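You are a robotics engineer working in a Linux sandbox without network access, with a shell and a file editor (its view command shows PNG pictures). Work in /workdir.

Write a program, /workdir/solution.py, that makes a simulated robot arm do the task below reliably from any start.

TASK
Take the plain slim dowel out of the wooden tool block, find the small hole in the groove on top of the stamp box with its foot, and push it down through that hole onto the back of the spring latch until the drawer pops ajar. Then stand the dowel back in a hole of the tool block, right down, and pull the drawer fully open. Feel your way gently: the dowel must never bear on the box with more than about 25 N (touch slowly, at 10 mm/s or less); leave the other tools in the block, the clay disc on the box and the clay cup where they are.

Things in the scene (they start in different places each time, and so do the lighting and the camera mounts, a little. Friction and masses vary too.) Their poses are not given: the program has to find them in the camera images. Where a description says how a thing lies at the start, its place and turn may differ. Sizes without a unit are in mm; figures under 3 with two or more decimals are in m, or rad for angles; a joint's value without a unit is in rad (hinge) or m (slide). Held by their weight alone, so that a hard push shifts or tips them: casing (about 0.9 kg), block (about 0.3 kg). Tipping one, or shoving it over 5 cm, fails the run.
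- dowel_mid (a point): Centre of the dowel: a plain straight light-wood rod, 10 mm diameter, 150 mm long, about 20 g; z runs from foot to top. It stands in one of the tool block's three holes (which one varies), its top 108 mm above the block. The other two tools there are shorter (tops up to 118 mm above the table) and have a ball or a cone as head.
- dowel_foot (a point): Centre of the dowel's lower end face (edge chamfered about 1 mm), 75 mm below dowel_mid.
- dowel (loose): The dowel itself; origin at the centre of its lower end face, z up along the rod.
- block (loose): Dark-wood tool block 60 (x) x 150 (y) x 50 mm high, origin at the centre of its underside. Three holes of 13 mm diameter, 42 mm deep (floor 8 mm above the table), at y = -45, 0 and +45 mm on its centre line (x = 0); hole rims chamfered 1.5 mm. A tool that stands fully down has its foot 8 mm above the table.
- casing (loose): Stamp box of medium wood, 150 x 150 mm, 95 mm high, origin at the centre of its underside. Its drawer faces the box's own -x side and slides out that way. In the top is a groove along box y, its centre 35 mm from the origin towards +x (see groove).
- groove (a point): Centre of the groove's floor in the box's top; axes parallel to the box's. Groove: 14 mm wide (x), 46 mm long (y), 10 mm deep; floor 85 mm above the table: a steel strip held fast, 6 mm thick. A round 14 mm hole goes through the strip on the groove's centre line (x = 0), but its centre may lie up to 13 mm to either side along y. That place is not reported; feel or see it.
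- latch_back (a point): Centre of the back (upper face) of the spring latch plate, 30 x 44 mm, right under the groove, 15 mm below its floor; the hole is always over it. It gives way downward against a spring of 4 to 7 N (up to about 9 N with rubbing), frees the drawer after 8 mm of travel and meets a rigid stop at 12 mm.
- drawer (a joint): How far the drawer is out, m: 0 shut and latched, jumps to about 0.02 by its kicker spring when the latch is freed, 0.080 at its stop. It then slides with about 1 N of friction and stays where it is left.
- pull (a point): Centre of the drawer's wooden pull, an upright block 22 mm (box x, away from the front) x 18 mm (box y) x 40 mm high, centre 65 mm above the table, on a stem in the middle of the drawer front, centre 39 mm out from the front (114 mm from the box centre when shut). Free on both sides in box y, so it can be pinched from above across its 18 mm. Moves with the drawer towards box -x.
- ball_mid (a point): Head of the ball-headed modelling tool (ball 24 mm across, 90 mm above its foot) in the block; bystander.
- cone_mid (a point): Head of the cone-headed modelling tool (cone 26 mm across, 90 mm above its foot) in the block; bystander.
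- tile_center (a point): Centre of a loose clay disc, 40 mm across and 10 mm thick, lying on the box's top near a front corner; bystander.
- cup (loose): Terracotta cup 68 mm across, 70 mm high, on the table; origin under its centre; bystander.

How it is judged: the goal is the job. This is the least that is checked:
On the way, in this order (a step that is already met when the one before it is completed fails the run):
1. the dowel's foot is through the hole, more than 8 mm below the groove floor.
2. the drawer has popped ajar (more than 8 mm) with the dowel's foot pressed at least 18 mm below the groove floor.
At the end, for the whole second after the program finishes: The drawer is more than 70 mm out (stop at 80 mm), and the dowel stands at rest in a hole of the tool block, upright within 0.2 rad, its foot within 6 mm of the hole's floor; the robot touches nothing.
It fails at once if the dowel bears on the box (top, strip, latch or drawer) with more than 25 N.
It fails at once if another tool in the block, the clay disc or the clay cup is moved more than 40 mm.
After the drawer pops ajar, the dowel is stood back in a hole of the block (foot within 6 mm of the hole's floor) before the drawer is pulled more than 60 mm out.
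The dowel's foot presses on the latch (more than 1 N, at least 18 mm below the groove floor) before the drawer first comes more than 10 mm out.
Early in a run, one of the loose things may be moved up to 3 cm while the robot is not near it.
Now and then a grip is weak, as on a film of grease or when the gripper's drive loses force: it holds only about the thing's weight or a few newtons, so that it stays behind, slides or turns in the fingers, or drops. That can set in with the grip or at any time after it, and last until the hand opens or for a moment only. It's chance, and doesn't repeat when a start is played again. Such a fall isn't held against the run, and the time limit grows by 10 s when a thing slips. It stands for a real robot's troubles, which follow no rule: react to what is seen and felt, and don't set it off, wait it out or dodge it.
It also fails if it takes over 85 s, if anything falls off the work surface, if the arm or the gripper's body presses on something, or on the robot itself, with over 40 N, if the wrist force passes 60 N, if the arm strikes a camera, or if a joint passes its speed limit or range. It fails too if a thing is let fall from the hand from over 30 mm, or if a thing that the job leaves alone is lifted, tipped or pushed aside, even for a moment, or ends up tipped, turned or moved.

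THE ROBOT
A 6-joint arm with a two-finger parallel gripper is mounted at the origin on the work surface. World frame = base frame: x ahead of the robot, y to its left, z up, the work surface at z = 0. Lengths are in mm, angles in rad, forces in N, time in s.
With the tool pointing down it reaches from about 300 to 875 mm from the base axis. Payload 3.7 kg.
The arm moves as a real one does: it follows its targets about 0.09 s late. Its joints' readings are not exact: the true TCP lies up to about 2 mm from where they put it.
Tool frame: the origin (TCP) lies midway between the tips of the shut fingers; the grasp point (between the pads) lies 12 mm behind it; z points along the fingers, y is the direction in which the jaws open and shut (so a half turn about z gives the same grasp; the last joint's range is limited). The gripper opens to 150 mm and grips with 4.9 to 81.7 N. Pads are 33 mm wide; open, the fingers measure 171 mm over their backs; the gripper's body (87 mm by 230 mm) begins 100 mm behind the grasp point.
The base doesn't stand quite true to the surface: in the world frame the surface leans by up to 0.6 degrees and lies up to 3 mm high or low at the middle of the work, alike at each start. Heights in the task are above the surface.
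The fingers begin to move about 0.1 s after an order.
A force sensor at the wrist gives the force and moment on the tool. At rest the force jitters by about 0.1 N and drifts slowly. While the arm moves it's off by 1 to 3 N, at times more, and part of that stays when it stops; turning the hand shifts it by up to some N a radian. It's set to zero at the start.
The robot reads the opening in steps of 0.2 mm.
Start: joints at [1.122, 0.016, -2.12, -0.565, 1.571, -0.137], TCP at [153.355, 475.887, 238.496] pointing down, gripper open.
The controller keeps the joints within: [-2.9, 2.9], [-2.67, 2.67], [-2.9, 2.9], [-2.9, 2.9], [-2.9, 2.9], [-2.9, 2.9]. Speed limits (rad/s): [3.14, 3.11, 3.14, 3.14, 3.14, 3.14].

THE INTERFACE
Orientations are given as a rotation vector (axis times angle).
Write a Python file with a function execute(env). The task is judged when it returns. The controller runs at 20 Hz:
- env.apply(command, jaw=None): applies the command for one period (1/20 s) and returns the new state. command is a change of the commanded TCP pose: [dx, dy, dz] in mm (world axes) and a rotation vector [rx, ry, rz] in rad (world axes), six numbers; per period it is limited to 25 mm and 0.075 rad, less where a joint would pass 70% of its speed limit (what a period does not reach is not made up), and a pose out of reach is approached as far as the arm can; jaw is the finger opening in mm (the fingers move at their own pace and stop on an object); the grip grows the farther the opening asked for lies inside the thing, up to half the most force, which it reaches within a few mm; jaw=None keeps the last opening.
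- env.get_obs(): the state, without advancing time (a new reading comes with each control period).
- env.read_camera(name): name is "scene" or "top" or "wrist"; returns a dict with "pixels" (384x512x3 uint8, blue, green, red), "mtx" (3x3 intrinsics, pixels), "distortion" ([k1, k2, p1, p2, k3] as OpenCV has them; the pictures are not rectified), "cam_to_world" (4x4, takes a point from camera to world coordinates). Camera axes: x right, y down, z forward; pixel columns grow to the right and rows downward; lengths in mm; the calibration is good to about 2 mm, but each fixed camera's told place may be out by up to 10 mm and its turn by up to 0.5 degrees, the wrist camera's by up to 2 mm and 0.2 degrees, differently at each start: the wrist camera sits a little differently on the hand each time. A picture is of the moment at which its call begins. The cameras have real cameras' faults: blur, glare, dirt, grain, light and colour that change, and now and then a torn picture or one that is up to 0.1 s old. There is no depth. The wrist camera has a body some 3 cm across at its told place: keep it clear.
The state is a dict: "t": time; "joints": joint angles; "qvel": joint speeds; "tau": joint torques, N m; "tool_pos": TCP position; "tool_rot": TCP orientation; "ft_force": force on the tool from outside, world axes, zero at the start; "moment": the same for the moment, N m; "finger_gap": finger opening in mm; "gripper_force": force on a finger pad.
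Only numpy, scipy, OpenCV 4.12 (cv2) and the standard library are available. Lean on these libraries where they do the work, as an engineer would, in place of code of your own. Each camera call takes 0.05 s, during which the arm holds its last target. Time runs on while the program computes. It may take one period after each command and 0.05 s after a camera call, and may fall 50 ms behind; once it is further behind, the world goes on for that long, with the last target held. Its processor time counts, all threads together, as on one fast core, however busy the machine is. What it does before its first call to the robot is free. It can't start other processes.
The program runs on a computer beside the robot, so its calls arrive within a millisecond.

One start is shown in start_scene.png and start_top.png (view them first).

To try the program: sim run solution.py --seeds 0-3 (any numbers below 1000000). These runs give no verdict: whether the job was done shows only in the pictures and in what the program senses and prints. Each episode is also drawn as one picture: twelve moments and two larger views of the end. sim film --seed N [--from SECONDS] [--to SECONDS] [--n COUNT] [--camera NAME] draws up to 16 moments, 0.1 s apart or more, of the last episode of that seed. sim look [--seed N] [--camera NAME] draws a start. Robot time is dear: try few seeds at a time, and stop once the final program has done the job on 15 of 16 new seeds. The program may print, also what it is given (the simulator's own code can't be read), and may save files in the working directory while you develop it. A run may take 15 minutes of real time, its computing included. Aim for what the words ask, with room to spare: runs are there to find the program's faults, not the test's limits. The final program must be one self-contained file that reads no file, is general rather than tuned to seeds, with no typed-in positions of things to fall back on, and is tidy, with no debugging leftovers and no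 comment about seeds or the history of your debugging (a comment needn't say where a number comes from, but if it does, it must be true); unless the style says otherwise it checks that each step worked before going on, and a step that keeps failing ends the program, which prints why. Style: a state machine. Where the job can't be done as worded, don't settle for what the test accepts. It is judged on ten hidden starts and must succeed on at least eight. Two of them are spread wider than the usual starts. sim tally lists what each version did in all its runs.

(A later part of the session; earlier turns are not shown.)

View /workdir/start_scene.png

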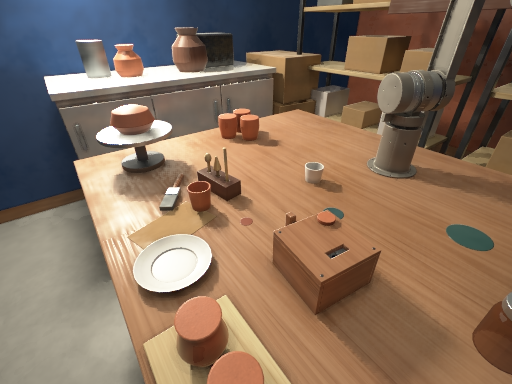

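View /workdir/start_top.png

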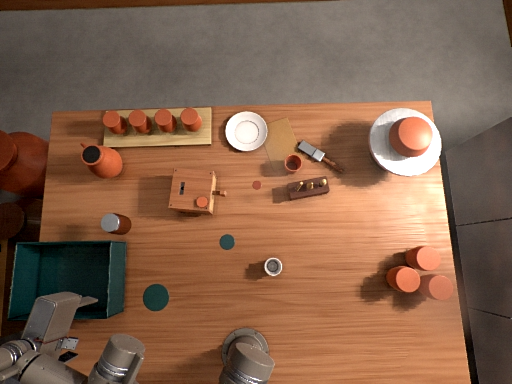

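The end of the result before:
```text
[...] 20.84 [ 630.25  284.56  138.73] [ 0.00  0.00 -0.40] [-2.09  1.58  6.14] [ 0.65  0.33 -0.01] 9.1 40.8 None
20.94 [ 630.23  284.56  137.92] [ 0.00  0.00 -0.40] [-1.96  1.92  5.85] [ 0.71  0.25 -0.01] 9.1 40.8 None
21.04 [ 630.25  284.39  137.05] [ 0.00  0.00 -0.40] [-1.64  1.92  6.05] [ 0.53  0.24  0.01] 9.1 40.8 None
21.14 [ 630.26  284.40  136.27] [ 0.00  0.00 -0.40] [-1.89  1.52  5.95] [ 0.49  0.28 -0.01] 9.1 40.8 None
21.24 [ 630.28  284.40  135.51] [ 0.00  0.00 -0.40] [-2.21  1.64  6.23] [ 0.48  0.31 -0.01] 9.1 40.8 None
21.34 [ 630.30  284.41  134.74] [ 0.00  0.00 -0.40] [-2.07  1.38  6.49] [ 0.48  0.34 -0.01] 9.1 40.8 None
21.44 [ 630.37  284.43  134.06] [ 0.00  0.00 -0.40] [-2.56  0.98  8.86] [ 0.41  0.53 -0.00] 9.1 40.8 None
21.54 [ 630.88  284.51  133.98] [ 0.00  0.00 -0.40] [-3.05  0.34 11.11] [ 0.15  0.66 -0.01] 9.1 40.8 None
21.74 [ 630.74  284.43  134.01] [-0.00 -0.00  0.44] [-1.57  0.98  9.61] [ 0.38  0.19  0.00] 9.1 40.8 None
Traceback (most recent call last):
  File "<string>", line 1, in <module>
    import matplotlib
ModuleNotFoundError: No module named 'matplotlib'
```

```bash
cd /workdir; cat > t4.py <<'E'
from vis import *;from mont import *;import pickle,glob
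def views(n):
    log,shots=pickle.load(open(glob.glob('data/run_%03d_*'%n)[0],'rb'));w=[s for s in shots[1:] if s['name']=='wrist']
    return [View(w[i:i+2],w[i]['obs']) for i in range(0,len(w),2)]
def vis(a,k=1): return np.clip(np.exp(a)*120/np.exp(np.median(a[...,1])),0,255).astype('u1')
if __name__=='__main__':
  I=[];J=[]
  for n in range(3):
    V=views(n)
    for k in (7,8,9,10,12,15,16):
        v=V[k];x=-span(25,.2)-5;y=span(20,.2)
        P=v.in_hand(np.stack(np.broadcast_arrays(x[:,None],y[None],72.),-1))
        a=vis(v.sample(P,v.log));cv2.circle(a,(100,100),25,(0,255,0));I.append(a)
    for k in (7,8,9,10,12,15,16):
        v=V[k];P=v.in_hand(np.stack(np.broadcast_arrays(x[:,None],y[None],72.),-1));a=v.sample(P,v.yellow)
        I.append(cv2.cvtColor(np.clip((a-np.median(a))*400+128,0,255).astype('u1'),8))
    g=guess_grooves(V[9],V[9].eye[:2],(50,50),1);box=fit_box(V[9],g[0][1])[0]
    for k in (12,14,17):
        a=V[k].plan(box,-span(75,.5)-110,span(90,.5),85,V[k].log);J.append(vis(a))
        c=a[...,1]-a[...,2];J.append(cv2.cvtColor(np.clip((c-np.median(c))*600+128,0,255).astype('u1'),8))
  mont(I,7);mont(J,6,'m2.png')
E
python3 t4.py
```

View /workdir/m.png

View /workdir/m2.png

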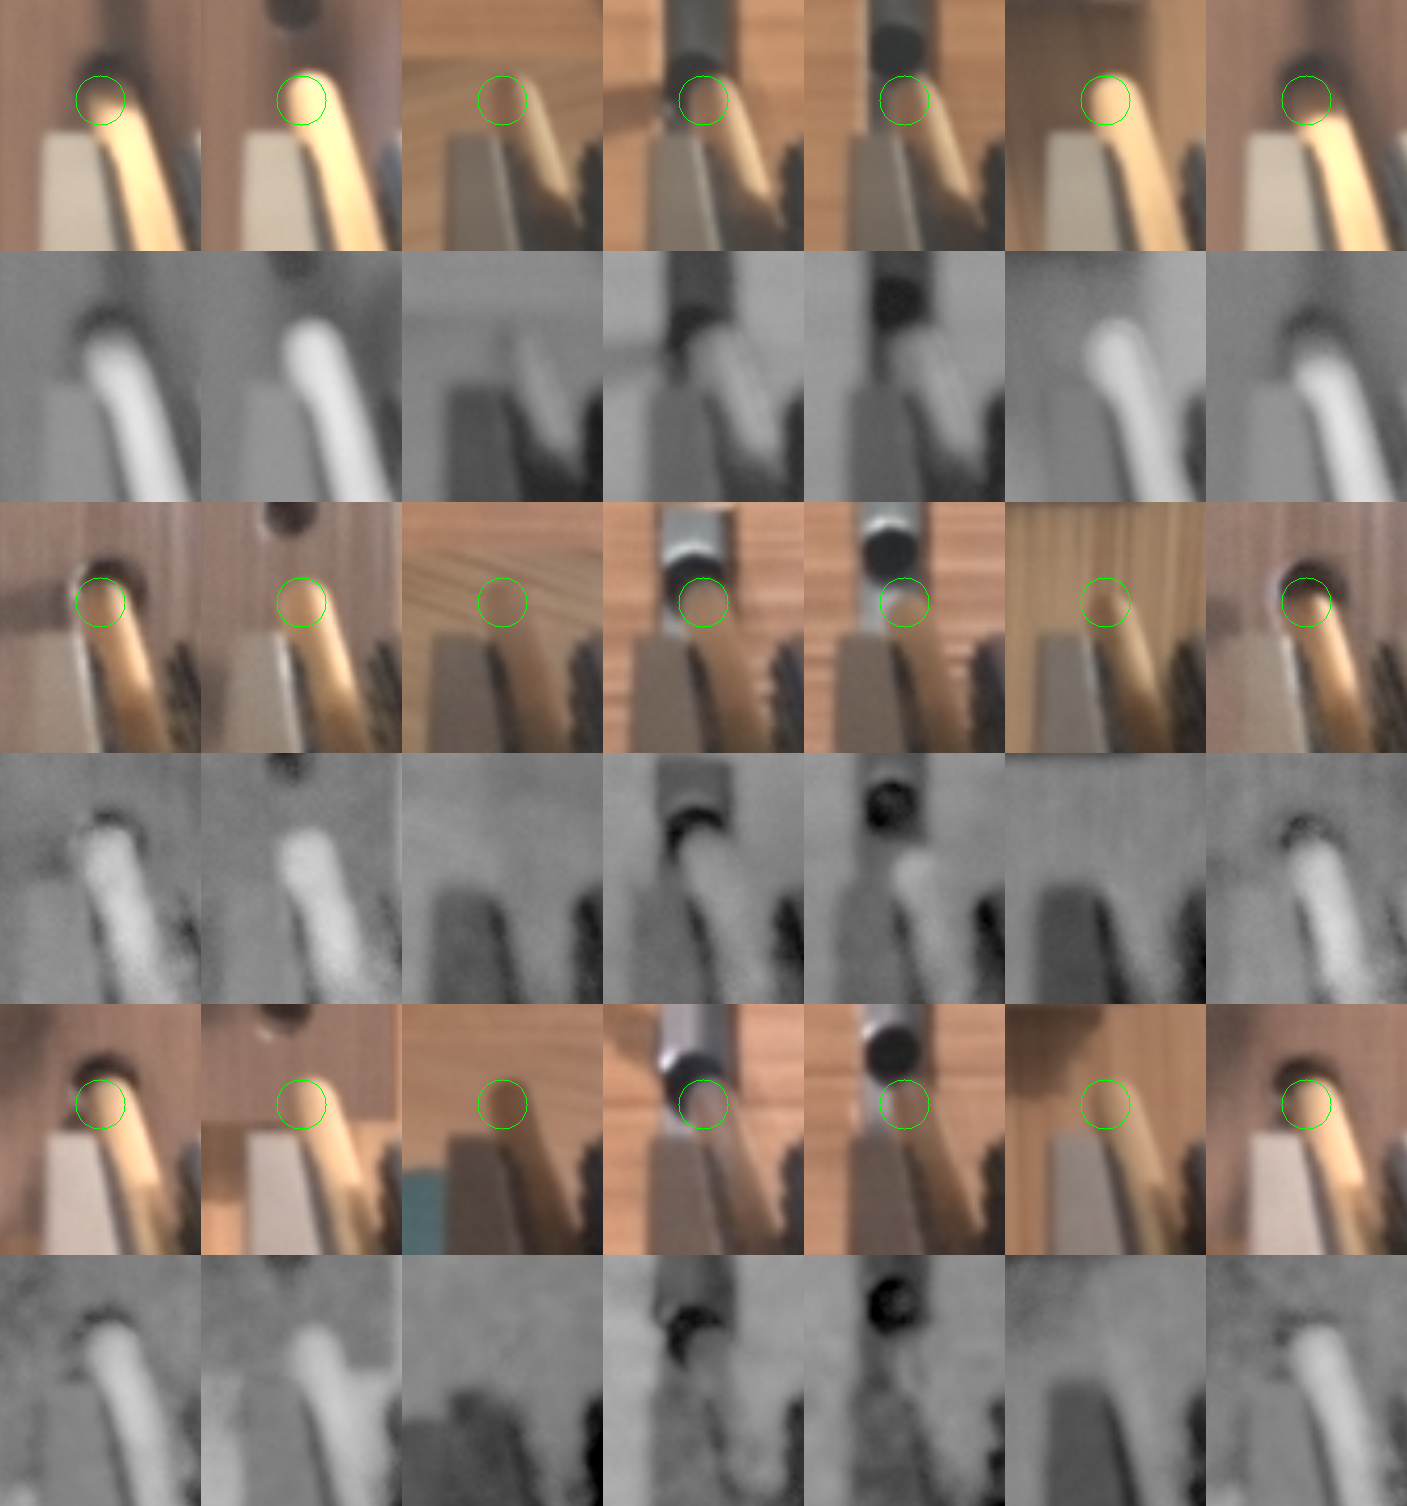

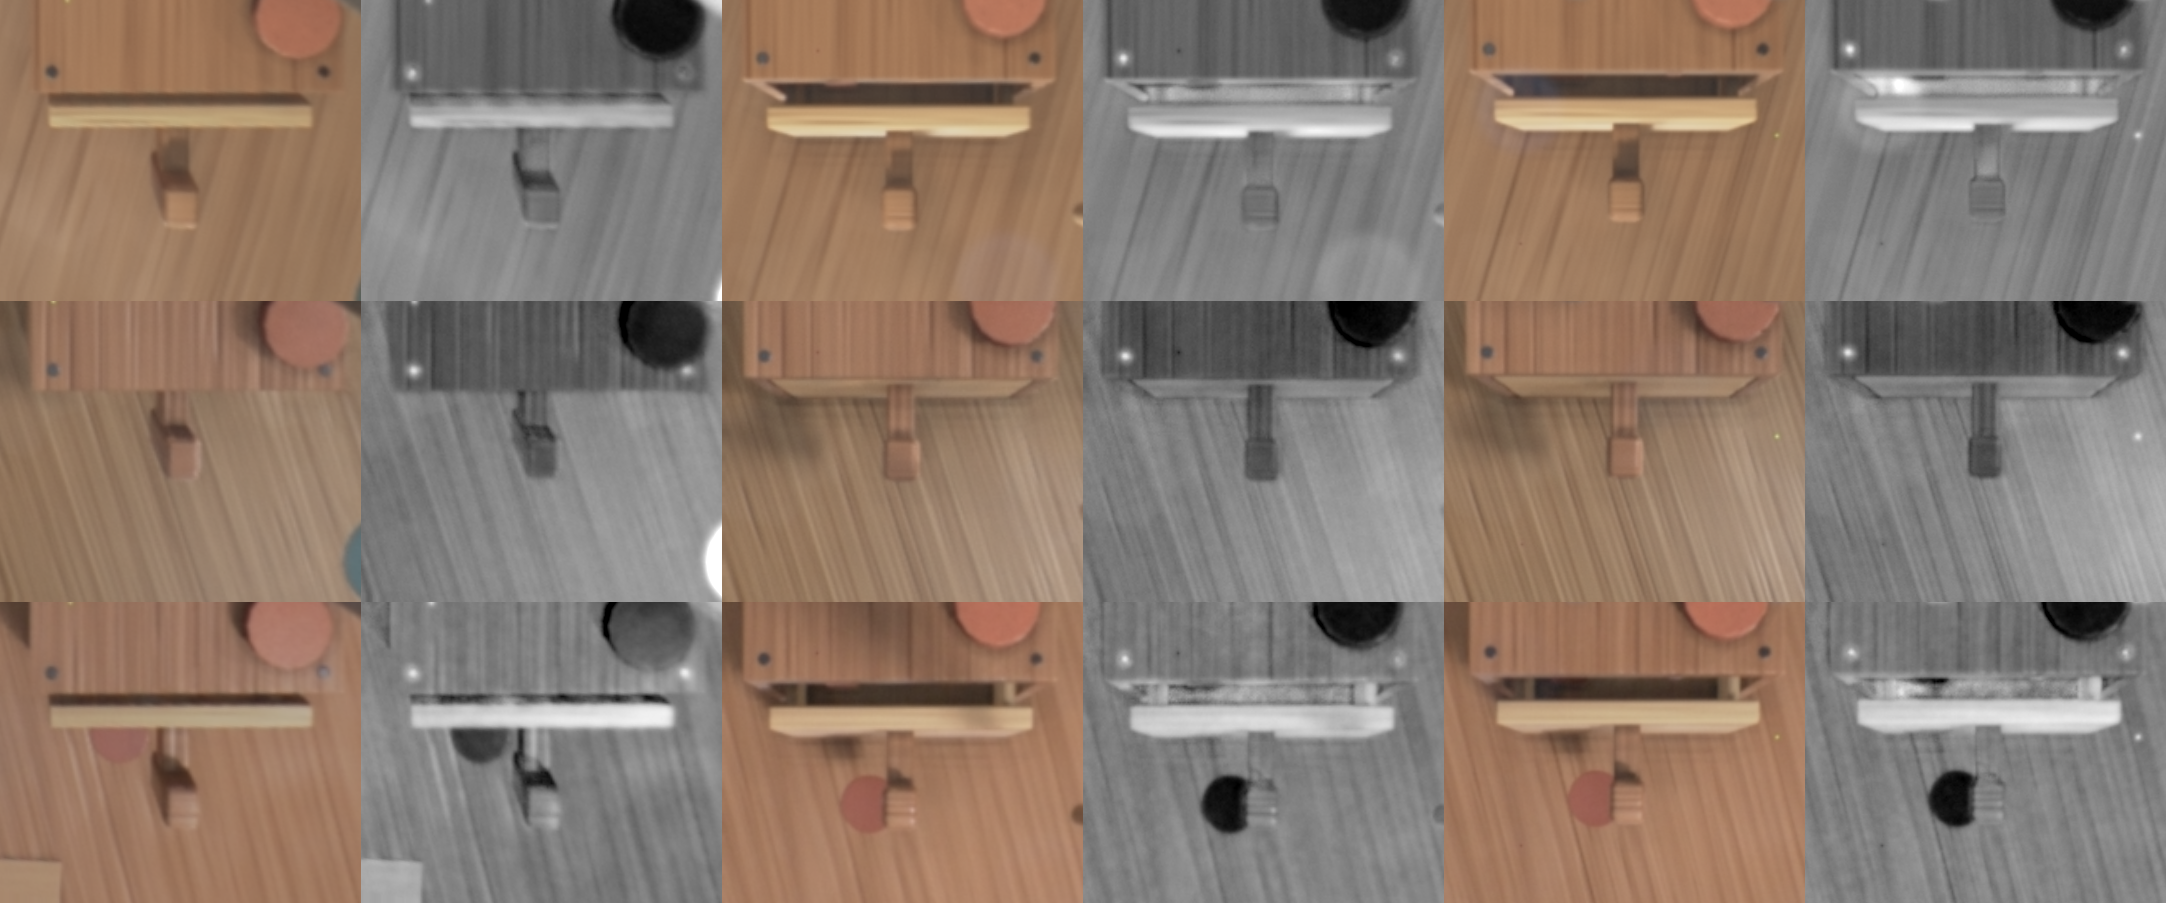

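```bash
cd /workdir; python3 - <<'E'
s=open('vis.py').read()
a=s.index('def head_scores');b=s.index('def fit_box')
s=s[:a]+s[b:]+'''
def grid(xs, ys):
    return np.stack(np.meshgrid(xs, ys, indexing="ij"), -1).reshape(-1, 2)

def arc(radius, angles):
    n = np.c_[np.cos(angles), np.sin(angles)]
    return np.c_[radius * n, n]

def steps_across(view, to_world, centres, edges, img, reach=1.0):
    """Fall of img from just inside to just outside each edge point (columns), for each centre (rows)."""
    at = centres[:, None] + edges[:, :2]
    inner, outer = (view.sample(to_world(at + s * reach * edges[:, 2:]), img) for s in (-1, 1))
    return inner - outer

def level(pose, z):
    return lambda xy: place(pose, xy[..., 0], xy[..., 1], z)

def saturate(x):
    return x / (1 + abs(x))

def light_rim(view, to_world, centres, edges, reach=1.0):
    """Per centre, how well `edges` outlines a piece of light wood in front of something less yellow."""
    hue, light = (steps_across(view, to_world, centres, edges, img, reach) for img in (view.yellow, view.light))
    return saturate(hue / 0.06 + np.maximum(light, -0.3 * light) / 0.3).mean(1)

def head_scores(view, block):
    """Per hole of the block, how surely a broad head stands over it."""
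    ring = arc(12.3, np.arange(24) * np.pi / 12)
    return np.array([light_rim(view, level(block, 96), grid(span(7, 1), y + span(7, 1)), ring, 2.0).max() for y in HOLES_Y])

def find_top(view, block, y):
    """The top face of a dowel standing in the hole at y: its offset from the hole's axis, and a score."""
    centres = grid(span(12, .5), y + span(12, .5))
    ring = arc(5, np.arange(16) * np.pi / 8)
    score = saturate(steps_across(view, level(block, 158), centres, ring, view.light - 2 * view.red, 1.2) / 0.2).mean(1)
    return centres[np.argmax(score)] - [0, y], score.max()

def find_hole(view, box):
    """The hole's place along the groove, and a score."""
    centres = grid([GROOVE_X], span(14.5, .25))
    ends = arc(7, np.r_[span(1, .2) + np.pi / 2, span(1, .2) - np.pi / 2])
    score = saturate(-steps_across(view, level(box, 85), centres, ends, view.light, 1.5) / 0.3).mean(1)
    return centres[np.argmax(score), 1], score.max()

def find_foot(view, length, xs):
    """Where the held dowel's foot appears in the plane `length` beyond the fingertips (tool x, y), and a score."""
    centres = grid(xs, span(3, .25))
    up = -(view.hand.T @ (view.eye - view.tcp))[:2]
    up /= np.linalg.norm(up)
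    side = np.array([up[1], -up[0]])
    edges = np.vstack([arc(4.9, np.arctan2(-up[1], -up[0]) + span(1.5, .25))]
                      + [np.r_[s * 5 * side + t * up, s * side] for s in (-1, 1) for t in (2, 4)])
    score = light_rim(view, lambda xy: view.in_hand(np.dstack([xy, np.full(xy.shape[:2], length)])), centres, edges, 1.2)
    return centres[np.argmax(score)], score.max()

def find_drawer(view, box):
    """How far the drawer is out, by the top of its light front, seen from over the box. 0 if the front is not in sight."""
    out = np.arange(8, 90, .5)
    ys = np.r_[-60:-12:6, 18:61:6]
    edges = np.array([(-75, y, -1, 0) for y in ys] + [(-65, y, 1, 0) for y in ys[::2]] + [(x, s * 65, 0, s) for s in (-1, 1) for x in (-72, -70, -68)], float)
    score = saturate(steps_across(view, level(box, 90), grid(-out, [0]), edges, 0.3 * view.light - view.red, 1.5) / 0.06).mean(1)
    return out[np.argmax(score)], score.max()
'''
s=s.replace("        self.tone =","        self.light, self.red = self.log[..., 1].copy(), self.log[..., 2] - self.log[..., 1]\n        self.tone =").replace("view.log[..., 1].copy()","view.light")
open('vis.py','w').write(s)
E
cat > t5.py <<'E'
from t4 import *
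np.set_printoptions(precision=2,suppress=True,linewidth=200,legacy='1.25')
for n in range(3):
    V=views(n);print(n)
    for k in (2,3,15):
        b=guess_blocks(V[k],V[k].eye[:2],(60,60),1,20)[0][1];b[3]=(b[3]+1.5)%np.pi-1.5;b,_=fit_block(V[k],b)
        print(' blk',k,b,head_scores(V[k],b),[np.r_[find_top(V[k],b,y)] for y in HOLES_Y])
    print(' tops oblique',[np.r_[find_top(V[4],b,y)] for y in HOLES_Y])
    print(' foot',[np.r_[find_foot(V[k],72,span(20,.25))] for k in (7,8,10,12,16)])
    for k in (9,13):
        g=guess_grooves(V[k],V[k].eye[:2],(50,50),1);box=fit_box(V[k],g[0][1])[0]
        print(' box',box,np.r_[find_hole(V[k],box)],np.r_[find_drawer(V[k],box)],np.r_[find_drawer(V[12],box)])
E
python3 t5.py
```

```text
0
 blk 2 [ 628.33 -227.6     1.43   -0.19] [0.76 0.37 0.8 ] [array([3.5 , 4.  , 0.64]), array([0.  , 0.  , 0.85]), array([  5.5 , -12.  ,   0.53])]
 blk 3 [ 626.54 -222.73    1.43   -0.19] [0.74 0.33 0.79] [array([4.5 , 4.  , 0.64]), array([ 0.5 , -0.5 ,  0.85]), array([  6.  , -12.  ,   0.53])]
 blk 15 [ 623.53 -222.1     2.84   -0.19] [0.72 0.02 0.81] [array([4.5 , 4.5 , 0.66]), array([12.  , -1.  ,  0.17]), array([  2.  , -10.  ,   0.49])]
 tops oblique [array([ 12.  , -10.  ,   0.62]), array([ 4.5 , -1.5 ,  0.73]), array([-3.  ,  6.5 ,  0.35])]
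 foot [array([-1.5 ,  3.  ,  0.75]), array([1.25, 2.25, 0.84]), array([0.5 , 2.  , 0.72]), array([0.5 , 2.  , 0.67]), array([-5.75,  3.  ,  0.72])]
 box [621.69 249.59   0.11   1.27] [2.5  0.58] [59.   0.1] [21.    0.74]
 box [621.33 248.18  -0.01   1.27] [2.5 0.6] [20.5   0.76] [19.5   0.74]
1
 blk 2 [ 430.41 -176.43    1.43    0.04] [0.52 0.84 0.83] [array([-2.  ,  0.  ,  0.78]), array([-4.5 , -3.5 ,  0.55]), array([-6.  , -5.  ,  0.55])]
 blk 3 [ 430.32 -174.82    1.43    0.04] [0.51 0.82 0.83] [array([-2.  , -0.5 ,  0.81]), array([-5.  , -3.5 ,  0.56]), array([-6.  , -5.5 ,  0.54])]
 blk 15 [ 430.24 -174.42    1.43    0.04] [0.2  0.82 0.82] [array([-9. , 11.5,  0.3]), array([-5.5 , -2.5 ,  0.54]), array([-5.5 , -5.  ,  0.55])]
 tops oblique [array([-2.  , -1.  ,  0.71]), array([0.  , 6.  , 0.46]), array([  1.  , -12.  ,   0.13])]
 foot [array([0.  , 1.5 , 0.76]), array([-0.25,  1.  ,  0.72]), array([0.5 , 0.  , 0.75]), array([-3.75,  1.5 ,  0.57]), array([-2.25,  1.75,  0.76])]
 box [479.44 315.47   0.79   1.88] [-4.5   0.74] [15.    0.14] [69.5   0.11]
 box [479.35 315.49   0.73   1.88] [-4.5   0.73] [14.5   0.11] [71.    0.12]
2
 blk 2 [ 498.72 -365.23    1.43   -0.03] [0.74 0.76 0.45] [array([-3.  ,  5.  ,  0.59]), array([ 1.  , -4.5 ,  0.53]), array([ 0.  , -0.5 ,  0.66])]
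 blk 3 [ 496.41 -361.89    2.85   -0.03] [0.73 0.76 0.46] [array([-2.  ,  4.5 ,  0.58]), array([-4.5 , -1.5 ,  0.57]), array([ 0.  , -1.  ,  0.76])]
 blk 15 [ 496.39 -361.74    2.85   -0.04] [0.73 0.76 0.23] [array([-3.  ,  5.5 ,  0.59]), array([-5.  , -1.5 ,  0.59]), array([  6.  , -10.5 ,   0.34])]
 tops oblique [array([ 0.5 , -1.  ,  0.64]), array([-1.5 , -7.  ,  0.59]), array([ 0.  , -1.  ,  0.74])]
 foot [array([1. , 2.5, 0.8]), array([0.5 , 3.  , 0.72]), array([1.25, 1.  , 0.55]), array([0.75, 1.5 , 0.5 ]), array([0.75, 2.  , 0.8 ])]
 box [568.88  66.7   -0.19   1.81] [4.   0.74] [64.    0.07] [20.    0.79]
 box [569.33  65.85  -0.34   1.81] [4.   0.75] [20.    0.78] [19.   0.8]
```

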